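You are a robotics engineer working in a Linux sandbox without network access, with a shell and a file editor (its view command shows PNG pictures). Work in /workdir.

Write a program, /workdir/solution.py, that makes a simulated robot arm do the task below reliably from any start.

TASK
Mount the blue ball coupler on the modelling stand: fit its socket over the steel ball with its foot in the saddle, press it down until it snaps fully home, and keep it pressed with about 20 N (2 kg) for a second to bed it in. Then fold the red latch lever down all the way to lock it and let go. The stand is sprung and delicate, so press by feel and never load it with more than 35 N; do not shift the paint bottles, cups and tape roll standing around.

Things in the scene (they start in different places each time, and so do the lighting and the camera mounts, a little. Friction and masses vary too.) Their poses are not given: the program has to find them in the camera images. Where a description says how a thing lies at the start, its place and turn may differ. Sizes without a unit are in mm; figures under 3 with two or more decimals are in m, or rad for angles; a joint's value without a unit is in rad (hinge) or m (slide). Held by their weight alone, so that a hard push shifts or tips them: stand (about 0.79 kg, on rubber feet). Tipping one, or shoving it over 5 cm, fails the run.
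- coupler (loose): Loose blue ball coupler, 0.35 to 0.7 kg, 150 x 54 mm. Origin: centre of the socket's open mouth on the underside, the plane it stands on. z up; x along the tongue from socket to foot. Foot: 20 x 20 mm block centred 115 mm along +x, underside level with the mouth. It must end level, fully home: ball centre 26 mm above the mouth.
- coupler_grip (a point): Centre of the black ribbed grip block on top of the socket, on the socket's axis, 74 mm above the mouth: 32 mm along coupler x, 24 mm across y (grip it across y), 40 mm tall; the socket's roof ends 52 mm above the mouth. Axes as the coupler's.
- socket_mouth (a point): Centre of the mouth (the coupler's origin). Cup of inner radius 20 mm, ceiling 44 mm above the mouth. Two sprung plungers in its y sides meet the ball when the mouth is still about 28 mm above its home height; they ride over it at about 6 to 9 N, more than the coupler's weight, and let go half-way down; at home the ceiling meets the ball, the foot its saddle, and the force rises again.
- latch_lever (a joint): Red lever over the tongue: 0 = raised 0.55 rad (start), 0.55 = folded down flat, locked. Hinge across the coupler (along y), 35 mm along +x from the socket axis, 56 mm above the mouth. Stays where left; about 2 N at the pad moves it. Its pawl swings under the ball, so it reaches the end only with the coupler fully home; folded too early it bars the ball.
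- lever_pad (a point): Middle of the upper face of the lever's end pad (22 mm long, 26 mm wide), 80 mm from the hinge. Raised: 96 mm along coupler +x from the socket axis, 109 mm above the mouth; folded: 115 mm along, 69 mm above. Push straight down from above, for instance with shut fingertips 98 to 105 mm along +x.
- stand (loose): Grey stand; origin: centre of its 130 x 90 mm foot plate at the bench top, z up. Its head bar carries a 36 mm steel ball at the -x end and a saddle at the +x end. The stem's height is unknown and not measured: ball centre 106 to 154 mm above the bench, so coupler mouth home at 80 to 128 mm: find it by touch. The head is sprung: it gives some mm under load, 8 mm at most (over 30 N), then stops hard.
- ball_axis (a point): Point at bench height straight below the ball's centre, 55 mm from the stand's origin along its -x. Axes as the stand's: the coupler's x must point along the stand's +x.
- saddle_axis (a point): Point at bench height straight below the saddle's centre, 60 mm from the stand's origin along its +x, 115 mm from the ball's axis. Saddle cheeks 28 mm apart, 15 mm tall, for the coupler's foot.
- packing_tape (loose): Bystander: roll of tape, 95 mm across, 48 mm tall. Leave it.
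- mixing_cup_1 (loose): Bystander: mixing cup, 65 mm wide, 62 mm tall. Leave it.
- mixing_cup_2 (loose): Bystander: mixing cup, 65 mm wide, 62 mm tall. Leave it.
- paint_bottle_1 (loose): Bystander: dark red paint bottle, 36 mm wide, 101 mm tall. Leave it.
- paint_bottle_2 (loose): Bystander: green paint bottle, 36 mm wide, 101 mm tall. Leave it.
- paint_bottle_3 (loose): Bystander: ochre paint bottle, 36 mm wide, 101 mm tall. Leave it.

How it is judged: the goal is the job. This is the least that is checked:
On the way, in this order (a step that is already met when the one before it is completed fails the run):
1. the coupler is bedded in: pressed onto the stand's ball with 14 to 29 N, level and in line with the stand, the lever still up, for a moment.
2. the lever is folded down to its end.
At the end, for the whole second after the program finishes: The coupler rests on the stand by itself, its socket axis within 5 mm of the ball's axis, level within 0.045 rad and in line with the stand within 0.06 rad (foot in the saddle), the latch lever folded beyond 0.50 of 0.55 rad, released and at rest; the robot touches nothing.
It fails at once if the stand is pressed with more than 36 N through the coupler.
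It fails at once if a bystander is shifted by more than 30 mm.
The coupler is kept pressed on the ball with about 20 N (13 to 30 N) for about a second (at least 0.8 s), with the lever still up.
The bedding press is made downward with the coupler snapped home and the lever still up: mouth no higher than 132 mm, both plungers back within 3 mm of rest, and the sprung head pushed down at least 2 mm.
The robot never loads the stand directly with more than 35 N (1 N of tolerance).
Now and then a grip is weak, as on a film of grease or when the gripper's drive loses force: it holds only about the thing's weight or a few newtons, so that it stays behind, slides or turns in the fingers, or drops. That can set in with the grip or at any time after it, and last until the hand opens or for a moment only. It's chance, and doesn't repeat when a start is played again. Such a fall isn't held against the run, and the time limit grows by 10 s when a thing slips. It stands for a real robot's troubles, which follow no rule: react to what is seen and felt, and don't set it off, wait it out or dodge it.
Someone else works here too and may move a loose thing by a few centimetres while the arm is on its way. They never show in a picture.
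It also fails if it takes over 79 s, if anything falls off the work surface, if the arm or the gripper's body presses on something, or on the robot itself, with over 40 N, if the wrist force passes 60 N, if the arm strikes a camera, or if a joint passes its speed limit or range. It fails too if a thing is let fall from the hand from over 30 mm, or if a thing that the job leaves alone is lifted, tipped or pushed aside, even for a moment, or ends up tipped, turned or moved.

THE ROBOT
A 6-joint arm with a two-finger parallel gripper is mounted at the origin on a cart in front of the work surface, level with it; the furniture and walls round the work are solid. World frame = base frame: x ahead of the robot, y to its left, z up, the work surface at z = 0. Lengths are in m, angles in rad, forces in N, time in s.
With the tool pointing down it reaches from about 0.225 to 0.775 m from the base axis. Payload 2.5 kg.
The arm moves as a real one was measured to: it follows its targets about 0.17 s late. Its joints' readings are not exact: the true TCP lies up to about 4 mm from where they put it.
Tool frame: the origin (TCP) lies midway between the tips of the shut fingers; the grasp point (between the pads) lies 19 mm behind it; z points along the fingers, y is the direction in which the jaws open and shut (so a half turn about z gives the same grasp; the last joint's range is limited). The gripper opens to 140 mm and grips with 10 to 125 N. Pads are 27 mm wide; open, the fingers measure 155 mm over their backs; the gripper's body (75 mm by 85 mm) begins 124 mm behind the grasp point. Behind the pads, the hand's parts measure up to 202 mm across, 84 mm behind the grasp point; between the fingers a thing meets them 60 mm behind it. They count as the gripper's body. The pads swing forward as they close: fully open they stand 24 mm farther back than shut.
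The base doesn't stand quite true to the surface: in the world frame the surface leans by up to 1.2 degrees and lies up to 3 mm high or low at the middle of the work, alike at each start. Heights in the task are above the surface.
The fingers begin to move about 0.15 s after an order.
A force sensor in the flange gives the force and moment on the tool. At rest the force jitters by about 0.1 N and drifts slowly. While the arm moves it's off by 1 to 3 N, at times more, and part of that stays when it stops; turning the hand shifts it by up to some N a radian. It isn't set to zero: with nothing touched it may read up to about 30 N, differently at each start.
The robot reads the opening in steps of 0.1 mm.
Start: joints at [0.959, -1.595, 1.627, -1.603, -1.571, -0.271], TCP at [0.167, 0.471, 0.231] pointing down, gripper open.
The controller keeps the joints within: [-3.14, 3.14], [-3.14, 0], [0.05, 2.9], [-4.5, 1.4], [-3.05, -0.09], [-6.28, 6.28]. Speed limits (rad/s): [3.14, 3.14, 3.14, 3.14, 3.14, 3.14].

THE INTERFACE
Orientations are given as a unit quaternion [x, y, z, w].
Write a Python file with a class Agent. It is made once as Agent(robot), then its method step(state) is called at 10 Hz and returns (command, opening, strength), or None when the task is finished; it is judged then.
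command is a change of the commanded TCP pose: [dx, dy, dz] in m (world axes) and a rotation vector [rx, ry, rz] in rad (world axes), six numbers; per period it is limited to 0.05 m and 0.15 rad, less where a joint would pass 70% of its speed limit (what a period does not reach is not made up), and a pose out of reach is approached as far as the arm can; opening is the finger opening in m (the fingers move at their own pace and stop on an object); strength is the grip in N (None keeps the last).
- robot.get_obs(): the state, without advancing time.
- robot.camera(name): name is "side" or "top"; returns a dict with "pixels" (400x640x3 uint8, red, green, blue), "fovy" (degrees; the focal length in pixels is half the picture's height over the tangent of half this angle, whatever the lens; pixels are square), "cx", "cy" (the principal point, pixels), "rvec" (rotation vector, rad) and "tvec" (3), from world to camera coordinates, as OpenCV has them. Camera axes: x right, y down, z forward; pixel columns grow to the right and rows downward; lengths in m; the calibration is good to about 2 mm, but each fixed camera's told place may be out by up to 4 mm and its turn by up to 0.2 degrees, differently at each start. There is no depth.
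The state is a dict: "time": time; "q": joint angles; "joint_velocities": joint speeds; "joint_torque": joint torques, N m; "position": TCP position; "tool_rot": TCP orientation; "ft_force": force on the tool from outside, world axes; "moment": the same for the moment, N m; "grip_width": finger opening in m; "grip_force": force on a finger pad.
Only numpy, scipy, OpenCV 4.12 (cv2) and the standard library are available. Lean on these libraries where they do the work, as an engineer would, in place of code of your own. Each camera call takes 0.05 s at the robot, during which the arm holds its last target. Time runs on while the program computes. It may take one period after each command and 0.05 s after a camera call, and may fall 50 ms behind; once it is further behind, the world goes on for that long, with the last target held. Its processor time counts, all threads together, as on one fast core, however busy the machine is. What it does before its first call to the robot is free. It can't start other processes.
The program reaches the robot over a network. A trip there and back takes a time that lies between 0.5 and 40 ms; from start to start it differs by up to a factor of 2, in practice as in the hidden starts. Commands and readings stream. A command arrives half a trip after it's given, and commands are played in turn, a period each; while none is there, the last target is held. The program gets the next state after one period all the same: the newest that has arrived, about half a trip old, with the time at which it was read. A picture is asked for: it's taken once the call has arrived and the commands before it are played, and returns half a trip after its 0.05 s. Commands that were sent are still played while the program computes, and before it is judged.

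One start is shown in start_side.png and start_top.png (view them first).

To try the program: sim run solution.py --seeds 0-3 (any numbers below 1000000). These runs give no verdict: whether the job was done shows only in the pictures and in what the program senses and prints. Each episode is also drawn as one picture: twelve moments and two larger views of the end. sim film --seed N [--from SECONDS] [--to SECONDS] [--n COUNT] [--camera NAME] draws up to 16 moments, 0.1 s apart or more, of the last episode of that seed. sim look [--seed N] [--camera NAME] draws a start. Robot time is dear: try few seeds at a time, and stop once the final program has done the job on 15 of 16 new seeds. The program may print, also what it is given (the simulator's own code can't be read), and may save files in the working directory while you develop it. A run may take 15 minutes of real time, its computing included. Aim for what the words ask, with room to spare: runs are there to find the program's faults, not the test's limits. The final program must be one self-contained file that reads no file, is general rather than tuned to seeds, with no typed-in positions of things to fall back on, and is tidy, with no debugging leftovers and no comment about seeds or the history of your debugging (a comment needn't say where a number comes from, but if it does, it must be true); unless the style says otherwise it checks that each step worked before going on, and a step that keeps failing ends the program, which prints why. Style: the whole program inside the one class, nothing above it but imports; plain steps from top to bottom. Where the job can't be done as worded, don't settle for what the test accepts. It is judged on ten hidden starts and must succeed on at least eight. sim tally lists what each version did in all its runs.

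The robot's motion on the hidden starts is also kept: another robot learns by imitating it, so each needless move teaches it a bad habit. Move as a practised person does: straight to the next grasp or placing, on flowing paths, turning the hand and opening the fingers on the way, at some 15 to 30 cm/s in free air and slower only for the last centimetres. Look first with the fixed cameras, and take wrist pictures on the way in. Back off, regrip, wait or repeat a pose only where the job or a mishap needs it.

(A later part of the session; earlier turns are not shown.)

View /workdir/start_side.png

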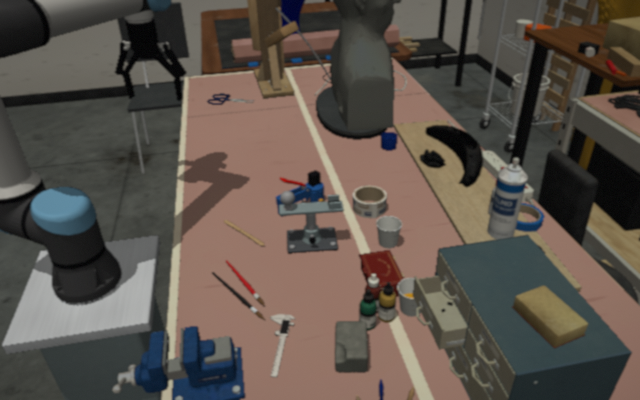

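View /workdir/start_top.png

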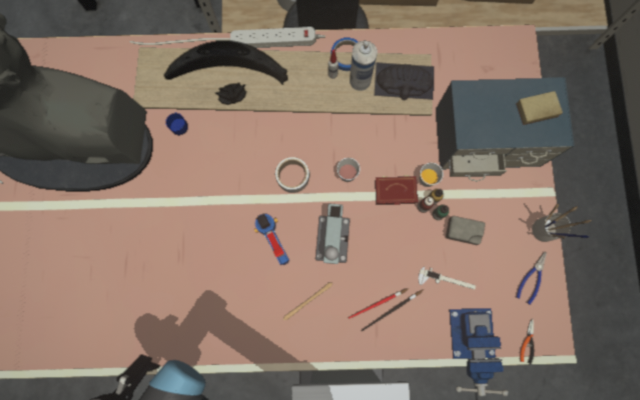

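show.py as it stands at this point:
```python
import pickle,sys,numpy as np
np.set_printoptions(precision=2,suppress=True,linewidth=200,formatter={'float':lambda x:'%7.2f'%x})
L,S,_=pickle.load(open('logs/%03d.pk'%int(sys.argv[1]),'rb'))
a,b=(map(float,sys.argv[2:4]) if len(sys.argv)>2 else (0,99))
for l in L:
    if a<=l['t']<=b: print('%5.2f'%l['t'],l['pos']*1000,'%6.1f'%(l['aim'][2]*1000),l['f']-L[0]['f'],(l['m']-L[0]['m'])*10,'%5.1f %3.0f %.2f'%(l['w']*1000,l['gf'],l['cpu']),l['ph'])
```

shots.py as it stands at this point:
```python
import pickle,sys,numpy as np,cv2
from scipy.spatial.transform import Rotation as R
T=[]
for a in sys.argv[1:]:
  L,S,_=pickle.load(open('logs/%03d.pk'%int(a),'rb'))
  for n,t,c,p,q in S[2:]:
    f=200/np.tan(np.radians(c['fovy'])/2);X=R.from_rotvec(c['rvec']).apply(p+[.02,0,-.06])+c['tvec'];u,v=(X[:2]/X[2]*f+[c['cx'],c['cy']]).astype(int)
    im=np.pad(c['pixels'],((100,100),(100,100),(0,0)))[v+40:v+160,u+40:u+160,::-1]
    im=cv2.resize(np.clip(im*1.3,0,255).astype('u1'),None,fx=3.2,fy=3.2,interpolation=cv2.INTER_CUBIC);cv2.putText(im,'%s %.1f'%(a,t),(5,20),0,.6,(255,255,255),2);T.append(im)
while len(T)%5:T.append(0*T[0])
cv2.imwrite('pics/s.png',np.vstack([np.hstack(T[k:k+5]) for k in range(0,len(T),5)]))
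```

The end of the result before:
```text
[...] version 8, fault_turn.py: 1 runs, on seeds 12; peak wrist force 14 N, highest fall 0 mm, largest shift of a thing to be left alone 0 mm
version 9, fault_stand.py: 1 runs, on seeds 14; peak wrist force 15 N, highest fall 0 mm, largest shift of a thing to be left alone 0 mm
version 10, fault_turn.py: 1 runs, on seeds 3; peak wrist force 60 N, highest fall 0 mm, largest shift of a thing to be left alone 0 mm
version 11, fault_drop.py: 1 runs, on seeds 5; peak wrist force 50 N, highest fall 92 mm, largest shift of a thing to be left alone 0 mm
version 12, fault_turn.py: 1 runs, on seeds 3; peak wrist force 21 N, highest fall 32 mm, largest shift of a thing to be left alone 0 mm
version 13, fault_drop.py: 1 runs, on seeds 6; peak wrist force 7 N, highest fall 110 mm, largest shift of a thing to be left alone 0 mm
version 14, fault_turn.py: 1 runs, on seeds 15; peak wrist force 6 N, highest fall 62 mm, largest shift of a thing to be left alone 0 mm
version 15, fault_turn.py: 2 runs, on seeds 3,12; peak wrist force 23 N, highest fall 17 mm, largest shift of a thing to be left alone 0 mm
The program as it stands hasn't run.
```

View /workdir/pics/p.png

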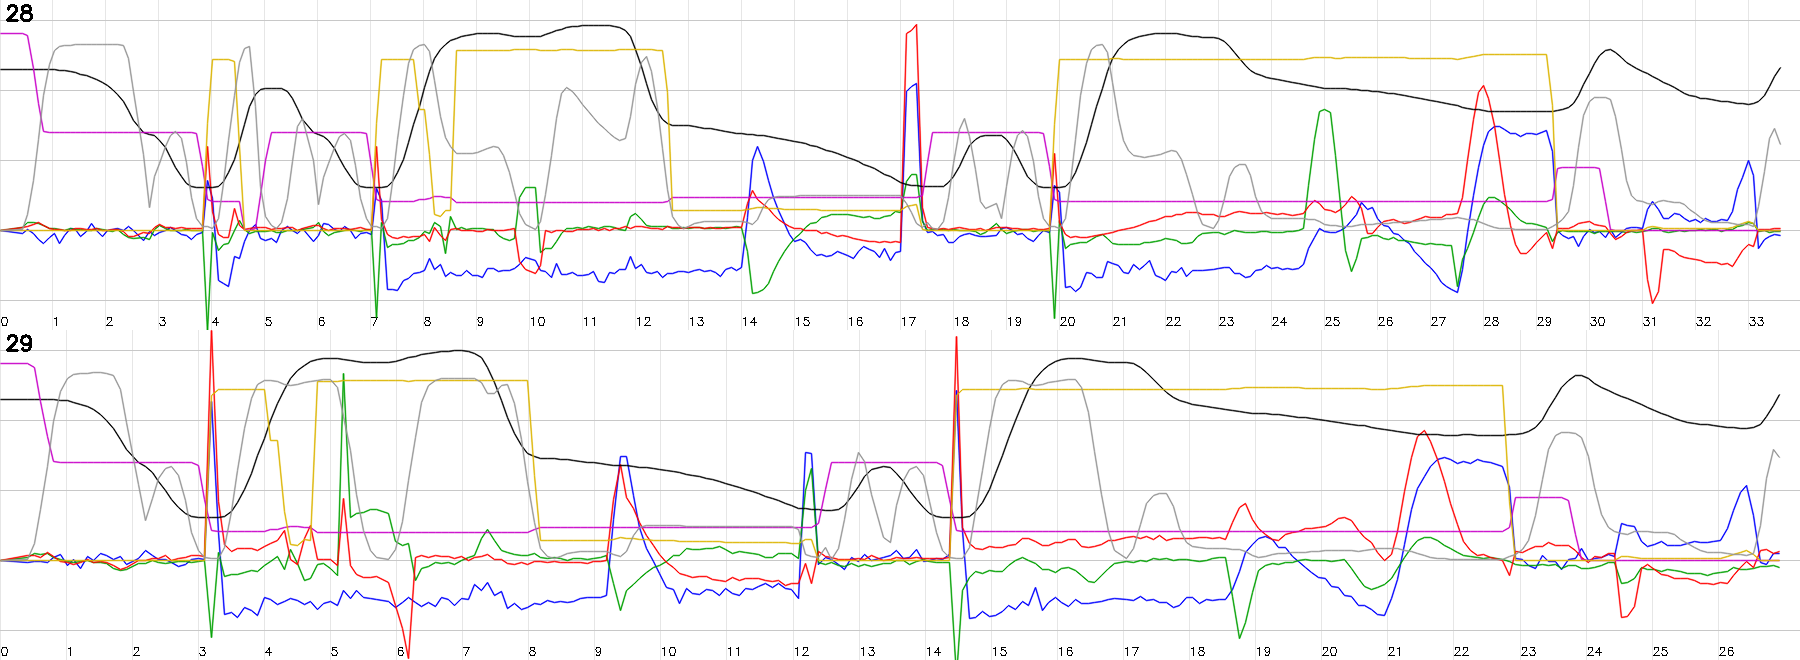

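```bash
cd /workdir; python3 show.py 28 3.9 4.9; sed -n '/def seated/,$p' solution.py; grep -n "print\|p0" solution.py; awk 'length>130{print FILENAME": "FNR" "length}' solution.py; python3 -m pyflakes solution.py 2>&1 | head
```

```text
 3.92 [ 489.32  153.54   60.35]   66.3 [  -5.64   -4.87    7.09] [ -14.42   11.90   -0.77]  21.8  61 0.00 carry/glide
 4.02 [ 489.24  153.44   60.51]   78.7 [  -0.78    0.30    4.50] [  -0.34    2.57   -0.67]  20.6  97 0.00 carry/glide
 4.12 [ 488.50  153.34   61.97]   98.0 [  -1.13   -0.48   -7.20] [  -2.93   -0.70    0.05]  20.5  98 0.00 carry/glide
 4.22 [ 488.36  153.30   68.65]  123.4 [   0.19    0.01   -7.64] [  -2.09   -1.10   -0.03]  20.5  98 0.00 carry/glide
 4.32 [ 488.49  153.31   81.49]  150.0 [  -0.72   -0.12   -8.07] [  -1.92   -1.08   -0.14]  20.5  98 0.00 carry/glide
 4.42 [ 488.85  153.25  100.68]  176.4 [  -1.21    0.93   -3.75] [  -0.14    3.09   -0.70]  20.5  96 0.00 carry/glide
 4.52 [ 489.24  152.88  124.55]  202.7 [  -1.59    1.12   -4.11] [   1.32    0.68   -0.13]  20.2  48 0.00 carry/glide
 4.62 [ 489.52  151.71  150.42]  202.7 [  -0.81    0.56   -1.60] [   0.09    0.01   -0.10]   0.1   0 0.00 recover/wait
 4.72 [ 489.39  149.33  176.45]  202.7 [  -0.91    0.91   -0.01] [  -0.44    0.17   -0.03]   0.0   0 0.00 recover/wait
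 4.82 [ 489.17  147.25  193.92]  202.7 [  -1.41    0.92    0.75] [  -0.23    0.32    0.03]   0.9   0 0.00 recover/wait
    def seated(self, view, fold=0.0):
        """Whether the coupler sits home and level; the sprung head may be some millimetres down."""
        grip_point = self.ball_centre() + (self.GRIP_HEIGHT - self.HOME_DEPTH) * self.UP
        along, up, pitch = self.coupler_offset(view, grip_point, self.yawed(self.stand[2]), fold)
        return abs(along) < 0.008 and -0.013 < up < 0.003 and abs(pitch) < 0.05

    def lever_fold(self, view):
        """The mounted coupler's lever angle, starting from the one that puts most red under the lever."""
        in_line = self.yawed(self.stand[2])

        def model(pose):
            mouth = self.ball_centre() + in_line.apply([pose[1], 0, pose[2] - self.HOME_DEPTH])
            return self.placed(self.coupler_parts(pose[0]), in_line, mouth)

        def redness(pose):
            arm, pad = (part.mean(axis=(0, 1)) for part in model(pose)[-2:])
            return self.sample(view, "red", np.linspace(arm, pad, 12)).mean()

        guess = max(([fold, 0, 0] for fold in np.linspace(0, 0.55, 12)), key=redness)
        return self.fit(view, model, guess, [0.015, 0.001, 0.001], by_depth=True)[0]

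    # ------------------------------------------------------------------ picture processing

    def look(self, name):
        """Take a picture and grade its pixels from 0 to 1 by kind, taking the bench's colour as the white point."""
        shot = self.robot.camera(name)
        focal = shot["pixels"].shape[0] / 2 / np.tan(np.radians(shot["fovy"]) / 2)
        lens = np.array([[focal, 0, shot["cx"]], [0, focal, shot["cy"]], [0, 0, 1]])
        turn = Rot.from_rotvec(shot["rvec"])
        place = np.column_stack([(turn * self.BENCH_LEAN).as_matrix(), turn.apply(self.BENCH_ORIGIN) + shot["tvec"]])
        view = {"name": name, "matrix": lens @ place, "eye": -place[:, :3].T @ place[:, 3], "rgb": shot["pixels"]}
        (x0, y0), (x1, y1) = self.WORK_AREA
        uv = self.project(view, np.mgrid[x0:x1:12j, y0:y1:12j, 0:0:1j].reshape(3, -1).T).astype(int).clip(0, [639, 399])
        bench = np.median(view["rgb"][uv[:, 1], uv[:, 0]], axis=0).astype("f4")
        r, g, b = (c.astype("f4") / level for c, level in zip(cv2.split(view["rgb"]), bench))
        light = (r + g + b) / 3

        def ramp(x, low, high):
            return np.clip((x - low) / (high - low), 0, 1)

        blue = ramp(np.minimum(b - r, b - 1.8 * g + 0.8 * r), 0.04, 0.16)
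        red = ramp((r - g) / (r + g + 0.1), 0.1, 0.3)
        view.update(blue=blue, red=red, grey=ramp((b - r) / (b + r + 0.05), 0.02, 0.09) * (1 - blue),
                    dark=ramp(light, 0.7, 0.4) * (1 - blue) * (1 - red),
                    spot=ramp(light - cv2.blur(light, (7, 7)), 0.05, 0.3))
        return view

    def project(self, view, points):
        h = (points + self.camera_shift[view["name"]]) @ view["matrix"][:, :3].T + view["matrix"][:, 3]
        return h[..., :2] / h[..., 2:]

    def sample(self, view, colour, points):
        return cv2.remap(view[colour], self.project(view, points).astype("f4")[None], None, cv2.INTER_LINEAR)[0]

    def search(self, views, probes, low, high, yaws, cell=0.004):
        """Coarse pose: the place and turn on the bench at which the probes best meet their kinds of pixel."""
        size = np.ceil((np.array(high) - low) / cell).astype(int)
        rim = int(0.14 / cell)
        maps = {}
        for colour, _, (_, _, z) in probes:
            if (colour, z) not in maps:
                maps[colour, z] = 0
                for view in views:
                    corner = np.append(np.array(low) - rim * cell, z / 1000) + self.camera_shift[view["name"]]
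                    plane = np.column_stack([[cell, 0, 0, 0], [0, cell, 0, 0], [*corner, 1]])
                    maps[colour, z] += cv2.warpPerspective(view[colour], view["matrix"] @ plane, tuple(size + 2 * rim),
                                                           flags=cv2.INTER_LINEAR | cv2.WARP_INVERSE_MAP)
        found = []
        for yaw in yaws:
            c, s = np.cos(yaw) / cell / 1000, np.sin(yaw) / cell / 1000
            total = np.zeros(size[::-1], "f4")
            for colour, weight, (x, y, z) in probes:
                i, j = rim + round(c * x - s * y), rim + round(s * x + c * y)
                total += weight * maps[colour, z][j:j + size[1], i:i + size[0]]
            _, score, _, at = cv2.minMaxLoc(total)
            found.append((score, low[0] + cell * at[0], low[1] + cell * at[1], yaw))
        score, *pose = max(found)
        return score / len(views) / sum(max(p[1], 0) for p in probes), np.array(pose)

    def draw(self, view, parts, order, corner, canvas, colours):
        """Paint convex parts back to front, each with one colour for its sides and one for its top."""
        for k in order:
            uv = ((self.project(view, parts[k]) - corner + 0.5) * self.SUBPIXELS - 0.5).round().astype("i4")
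            cv2.fillConvexPoly(canvas, cv2.convexHull(uv.reshape(-1, 2)), colours[2 * k + 1])
            if len(uv) == 2:
                cv2.fillConvexPoly(canvas, uv[1], colours[2 * k + 2])
        return canvas

    def fit(self, view, model, guess, steps, by_depth=False):
        """Refine a pose by robust Gauss-Newton, comparing the picture with a drawing of model(pose)."""
        pose = np.array(guess, float)
        for _ in range(14):
            parts = model(pose)
            seen, render = self.painter(view, parts, by_depth)
            error = seen - render(parts)
            slope = np.stack([(render(model(pose + d)) - render(model(pose - d))).ravel() / 2 for d in np.diag(steps)])
            trust = np.repeat(1 / (1 + cv2.blur((error ** 2).sum(2), (3, 3)).ravel() / 25 ** 2), 3)
            change = np.linalg.solve((slope * trust) @ slope.T + 100 * np.eye(len(pose)), (slope * trust) @ error.ravel())
            pose += np.clip(1.3 * change, -3, 3) * steps
            if np.abs(change).max() < 0.12:
                break
        return pose

    def painter(self, view, parts, by_depth):
        """The picture's patch round parts, and a function that draws parts there in that patch's own colours."""
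        sub, faces = self.SUBPIXELS, 2 * len(parts) + 1
        order = range(len(parts))
        if by_depth:
            order = np.argsort([-np.linalg.norm(part.mean(axis=(0, 1)) - view["eye"]) for part in parts])
        uv = self.project(view, np.vstack([part.reshape(-1, 3) for part in parts])).astype(int)
        low, high = np.maximum(uv.min(0) - 7, 0), uv.max(0) + 8
        seen = view["rgb"][low[1]:high[1], low[0]:high[0]].astype("f4")
        labels = np.zeros((seen.shape[0] * sub, seen.shape[1] * sub), "u1")
        labels = self.draw(view, parts, order, low, labels, range(faces))[sub // 2::sub, sub // 2::sub]
        outside = (cv2.dilate(labels, np.ones((5, 5), "u1")) == 0).astype("f4") + 1e-4
        ground = cv2.GaussianBlur(seen * outside[..., None], (0, 0), 2) / cv2.GaussianBlur(outside, (0, 0), 2)[..., None]
        ground = cv2.resize(ground.astype("u1"), None, fx=sub, fy=sub, interpolation=cv2.INTER_NEAREST)

        def face_means(image):
            sums = [np.bincount(labels.ravel(), channel.ravel(), faces) for channel in cv2.split(image)]
            return (sums / (np.bincount(labels.ravel(), minlength=faces) + 1e-3)).T

        def render(shape):
            image = self.draw(view, shape, order, low, ground.copy(), colours.clip(0, 255).tolist())
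            for _ in range(2):
                image = cv2.resize(image, None, fx=0.5, fy=0.5, interpolation=cv2.INTER_AREA)
            return cv2.GaussianBlur(image.astype("f4"), (0, 0), 0.8)

        colours = face_means(seen)
        colours += face_means(seen - render(parts))
        return seen, render

    # ------------------------------------------------------------------ shapes (given in mm, returned in m)

    @staticmethod
    def box(x0, x1, half_width, z0, z1, y=0):
        return np.array([[[x0, y - half_width, z], [x1, y - half_width, z], [x1, y + half_width, z], [x0, y + half_width, z]]
                         for z in (z0, z1)]) / 1000

    @staticmethod
    def drum(x, y, radius, z0, z1):
        rim = radius * np.exp(2j * np.pi * np.arange(16) / 16)
        return np.array([np.column_stack([x + rim.real, y + rim.imag, np.full(16, z)]) for z in (z0, z1)]) / 1000

    @staticmethod
    def sphere(x, y, z, radius):
        k = np.arange(120) + 0.5
        up = 1 - k / 60
        rim = np.sqrt(1 - up ** 2) * np.exp(2.39996j * k)
        return (np.column_stack([rim.real, rim.imag, up]) * radius + [x, y, z])[None] / 1000

    @staticmethod
    def placed(parts, rot, origin):
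        matrix = rot.as_matrix().T
        return [part @ matrix + origin for part in parts]

    def stand_model(self, pose):
        x, y, yaw, h = *pose[:3], pose[3] * 1000
        box, drum = self.box, self.drum
        plate = [box(-65, 65, 45, 1, 6), *(drum(i, j, 7, 8, 15) for i in (-52, 52) for j in (-33, 33))]
        stem = [drum(0, 0, 29, 6, 12), drum(0, 0, 19, 12, 45), drum(0, 0, 12.3, 45, h - 39), self.sphere(0, -38, 32, 9)]
        bar = [box(-77, 81, 18.7, h - 39, h - 31)]
        saddle = [box(45.7, 74.3, 3, h - 31, h - 11, y=17), box(45.7, 74.3, 14, h - 31, h - 26),
                  box(45.7, 74.3, 3, h - 31, h - 11, y=-17)]
        ball = [drum(-55, 0, 16, h - 31, h - 14), self.sphere(-55, 0, h, 18)]
        return self.placed(plate + stem + bar + saddle + ball, self.yawed(yaw), [x, y, 0])

    def coupler_parts(self, fold=0.0):
        """Foot, plungers, tongue, socket, grip block, lever arm and lever pad."""
        box = self.box
        lever = self.placed([box(8, 69, 8.4, 6.5, 10.8), box(69, 91, 13, 8, 13)], self.pitched(fold - 0.55), [0.035, 0, 0.056])
        return [box(105, 125, 10, 0, 34), self.sphere(0, 31, 14, 6), self.sphere(0, -31, 14, 6), box(24, 124, 14.7, 34, 56),
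                self.drum(0, 0, 27, 0, 52), box(-16, 16, 12, 52, 91), *lever]

    def coupler_model(self, pose):
        return self.placed(self.coupler_parts(), self.yawed(pose[2]), [pose[0], pose[1], 0])

    @staticmethod
    def coupler_probes():
        """(kind of pixel, weight, point on the coupler in mm) for the coarse search."""
        return ([("red", 1.5, (x, 0, z)) for x, z in ((44, 71), (61, 81), (78, 92), (92, 102), (102, 109))]
                + [("dark", 1, (x, y, 88)) for x in (-11, 11) for y in (-8, 8)]
                + [("blue", 1, (22 * np.cos(a), 22 * np.sin(a), z)) for a in np.arange(6) * np.pi / 3 for z in (10, 48)]
                + [("blue", 1, (x, y, 52)) for x, y in ((50, 11), (75, -11), (100, 11), (118, -11))]
                + [("blue", 1, (115, 0, 10))])

    @staticmethod
    def stand_probes(h):
        """(kind of pixel, weight, point on the stand in mm) for the coarse search, with the ball's centre h mm up."""
        return ([("spot", 2, (x, y, 12)) for x in (-52, 52) for y in (-33, 33)]
                + [("dark", 0.5, (x, y, 8)) for x in (-35, 0, 35) for y in (-38, 38)]
                + [("grey", 0.5, (x, y, 8)) for x in (-58, -20, 20, 58) for y in (-38, 38)]
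                + [("grey", -0.3, (x, y, 8)) for x in (-50, 0, 50) for y in (-54, 54)]
                + [("grey", 0.5, (x, y, h - 33)) for x in (-68, -30, 0, 30, 76) for y in (-13, 13)]
                + [("dark", -0.5, (x, 0, h - 33)) for x in (-30, 0, 30)]
                + [("grey", 0.5, (x - 55, y, h)) for x, y in ((12, 0), (-12, 0), (0, 12), (0, -12))]
                + [("dark", 1, (60, 0, h - 26))])
50:            print("Giving up:", reason)
70:                print("Done: coupler bedded in and locked")
286:        print(f"{self.state['time']:.1f} s: {what}")
```

```bash
cd /workdir; sim run solution.py --seeds 100-107 | grep -v "printed"
```

```text
seed 100: ran (19.32 s, 0.34 s of it while the program computed)
  peaks (forces smoothed over 0.04 s; joint_speed as a share of its limit): {'wrist_N': 15.04, 'joint_speed': 0.58}
    Done: coupler bedded in and locked
seed 101: ran (21.34 s, 0.18 s of it while the program computed)
  peaks (forces smoothed over 0.04 s; joint_speed as a share of its limit): {'wrist_N': 16.21, 'joint_speed': 0.41}
    4.4 s: the coupler slipped out of the fingers
    Done: coupler bedded in and locked
seed 102: ran (19.48 s, 0.23 s of it while the program computed)
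  peaks (forces smoothed over 0.04 s; joint_speed as a share of its limit): {'wrist_N': 16.7, 'joint_speed': 0.34}; upsets: ['coupler was moved 26 mm at 2.4 s']
    Done: coupler bedded in and locked
seed 103: ran (18.11 s, 0.15 s of it while the program computed)
  peaks (forces smoothed over 0.04 s; joint_speed as a share of its limit): {'wrist_N': 15.51, 'joint_speed': 0.54}; upsets: ['coupler was moved 18 mm at 1.3 s']
    Done: coupler bedded in and locked
seed 104: ran (19.22 s, 0.26 s of it while the program computed)
  peaks (forces smoothed over 0.04 s; joint_speed as a share of its limit): {'wrist_N': 15.56, 'joint_speed': 0.51}
    Done: coupler bedded in and locked
seed 105: ran (18.74 s, 0.28 s of it while the program computed)
  peaks (forces smoothed over 0.04 s; joint_speed as a share of its limit): {'wrist_N': 13.78, 'joint_speed': 0.3}; upsets: ['coupler was moved 29 mm at 2.1 s']
    Done: coupler bedded in and locked
seed 106: ran (18.6 s, 0.14 s of it while the program computed)
  peaks (forces smoothed over 0.04 s; joint_speed as a share of its limit): {'wrist_N': 13.54, 'joint_speed': 0.57}
    Done: coupler bedded in and locked
seed 107: ran (19.39 s, 0.12 s of it while the program computed)
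  peaks (forces smoothed over 0.04 s; joint_speed as a share of its limit): {'wrist_N': 15.15, 'joint_speed': 0.35}
    Done: coupler bedded in and locked
seed 100 drawn, picture: /workdir/pics/film_50_100.png
seed 101 drawn, picture: /workdir/pics/film_50_101.png
seed 102 drawn, picture: /workdir/pics/film_50_102.png
seed 103 drawn, picture: /workdir/pics/film_50_103.png
seed 104 drawn, picture: /workdir/pics/film_50_104.png
seed 105 drawn, picture: /workdir/pics/film_50_105.png
seed 106 drawn, picture: /workdir/pics/film_50_106.png
seed 107 drawn, picture: /workdir/pics/film_50_107.png
8 run
```

```bash
cd /workdir; sim run solution.py --seeds 108-115 | grep -v "printed\|drawn"; sim tally | tail -3
python3 - <<'E'
import cv2,glob,numpy as np
T=[]
for s in range(100,116):
    im=cv2.imread(glob.glob(f'/workdir/pics/film_*_{s}.png')[0])
    c=cv2.resize(np.clip(im[835:1015,800:1020]*1.4,0,255).astype('u1'),None,fx=2.2,fy=2.2,interpolation=cv2.INTER_CUBIC);cv2.putText(c,str(s),(5,25),0,.8,(255,255,255),2);T.append(c)
cv2.imwrite('pics/s.png',np.vstack([np.hstack(T[k:k+4]) for k in range(0,16,4)]))
E
```

View /workdir/pics/s.png

```text
seed 108: ran (20.29 s, 0.33 s of it while the program computed)
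  peaks (forces smoothed over 0.04 s; joint_speed as a share of its limit): {'wrist_N': 16.07, 'joint_speed': 0.5}; upsets: ['coupler was moved 27 mm at 2.3 s']
    Done: coupler bedded in and locked
seed 109: ran (18.48 s, 0.23 s of it while the program computed)
  peaks (forces smoothed over 0.04 s; joint_speed as a share of its limit): {'wrist_N': 15.38, 'joint_speed': 0.38}
    Done: coupler bedded in and locked
seed 110: ran (18.15 s, 0.19 s of it while the program computed)
  peaks (forces smoothed over 0.04 s; joint_speed as a share of its limit): {'wrist_N': 14.38, 'joint_speed': 0.29}
    Done: coupler bedded in and locked
seed 111: ran (18.04 s, 0.13 s of it while the program computed)
  peaks (forces smoothed over 0.04 s; joint_speed as a share of its limit): {'wrist_N': 14.14, 'joint_speed': 0.23}
    Done: coupler bedded in and locked
seed 112: ran (18.22 s, 0.34 s of it while the program computed)
  peaks (forces smoothed over 0.04 s; joint_speed as a share of its limit): {'wrist_N': 14.57, 'joint_speed': 0.44}
    Done: coupler bedded in and locked
seed 113: ran (17.4 s, 0.14 s of it while the program computed)
  peaks (forces smoothed over 0.04 s; joint_speed as a share of its limit): {'wrist_N': 14.72, 'joint_speed': 0.56}
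    Done: coupler bedded in and locked
seed 114: ran (18.42 s, 0.15 s of it while the program computed)
  peaks (forces smoothed over 0.04 s; joint_speed as a share of its limit): {'wrist_N': 15.41, 'joint_speed': 0.27}
    Done: coupler bedded in and locked
seed 115: ran (18.68 s, 0.17 s of it while the program computed)
  peaks (forces smoothed over 0.04 s; joint_speed as a share of its limit): {'wrist_N': 13.24, 'joint_speed': 0.56}
    Done: coupler bedded in and locked
8 run
version 14, fault_turn.py: 1 runs, on seeds 15; peak wrist force 6 N, highest fall 62 mm, largest shift of a thing to be left alone 0 mm
version 15, fault_turn.py: 2 runs, on seeds 3,12; peak wrist force 23 N, highest fall 17 mm, largest shift of a thing to be left alone 0 mm
version 16, solution.py as it stands: 16 runs, on seeds 100-115; peak wrist force 17 N, highest fall 43 mm, largest shift of a thing to be left alone 0 mm
```

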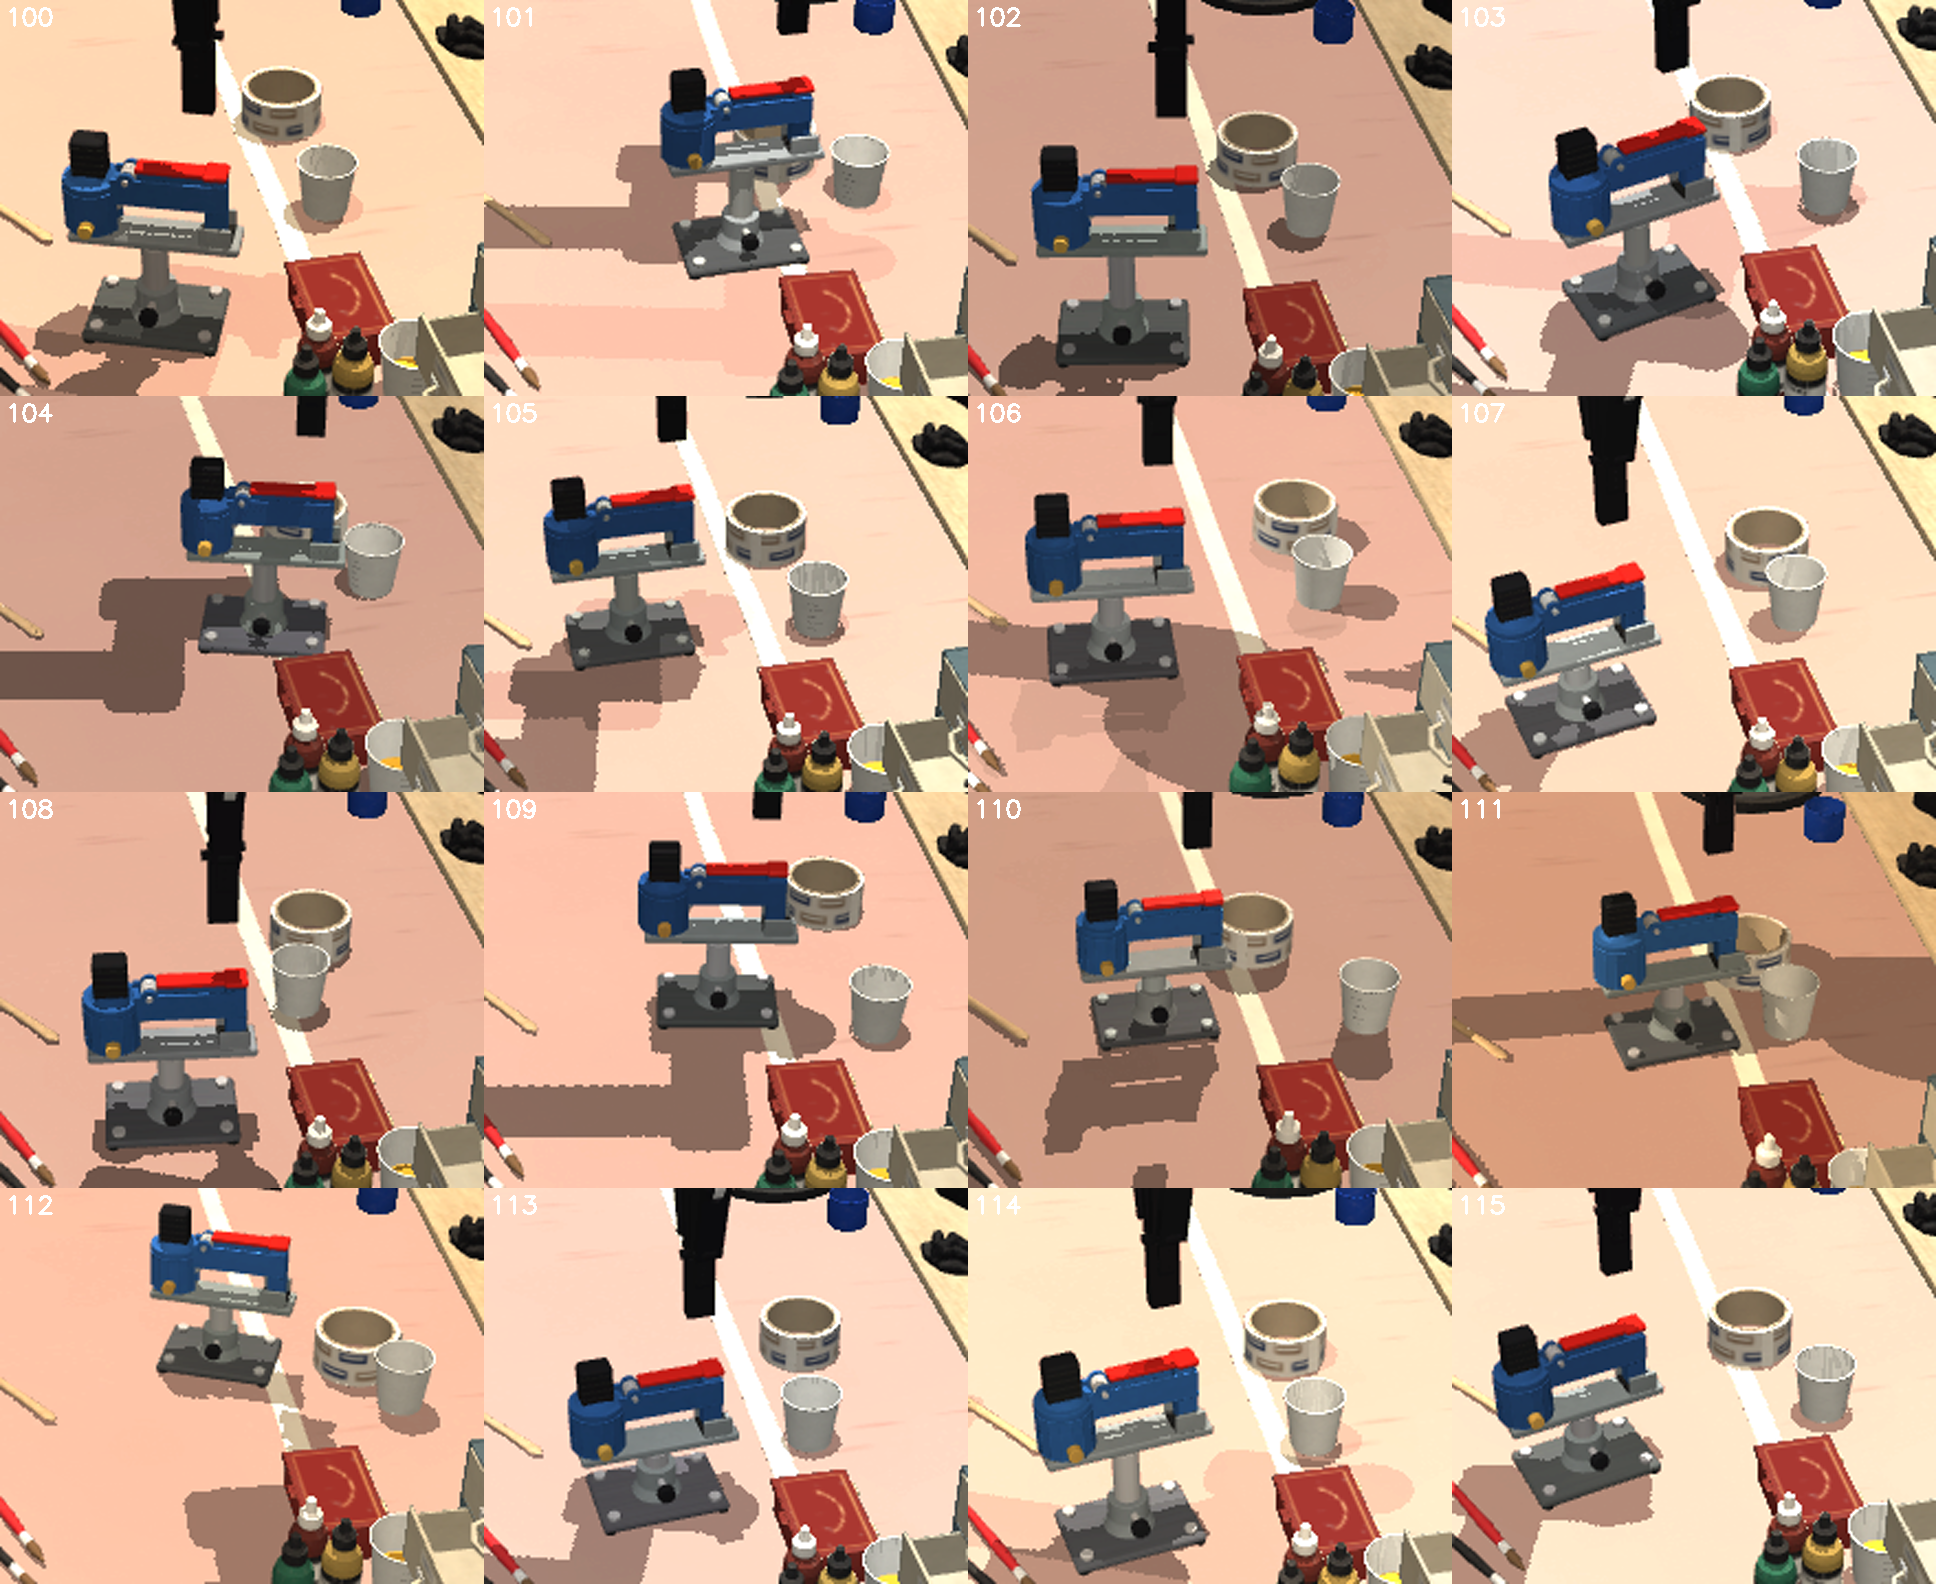

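```bash
cd /workdir; sim film --seed 101 --from 3.8 --to 4.9 --n 12 --camera side; cp $(ls -t pics/part_*_101.png | head -1) pics/s.png
```

View /workdir/pics/s.png

```text
picture: /workdir/pics/part_3_101.png
```

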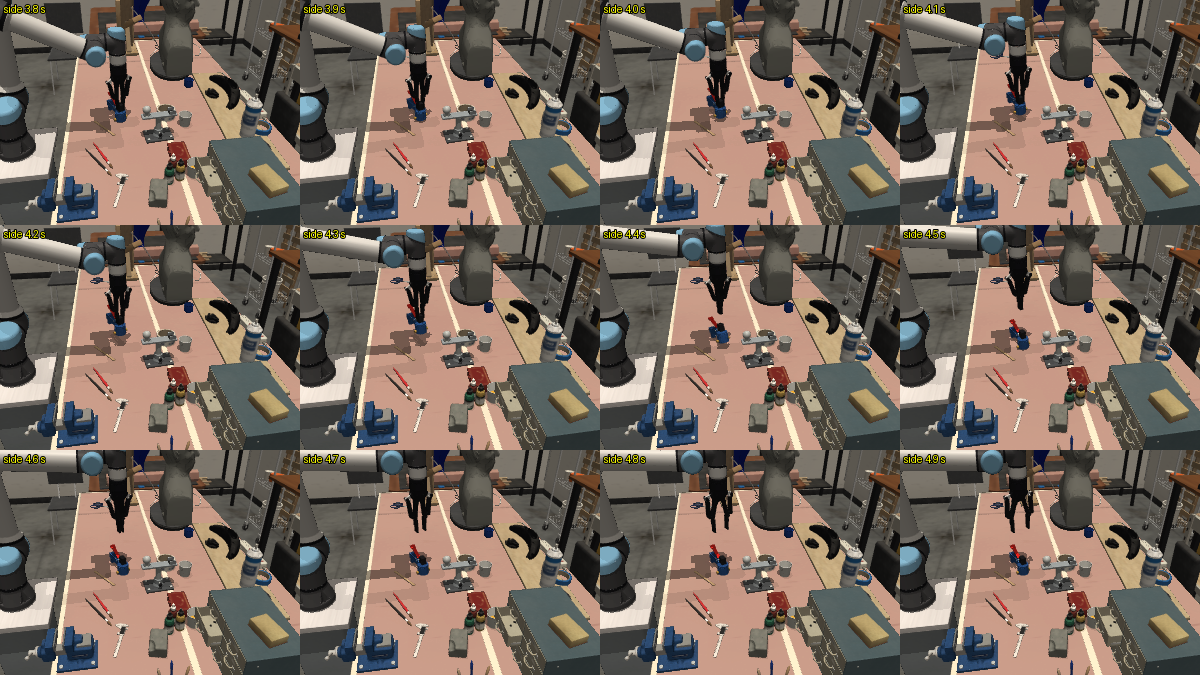

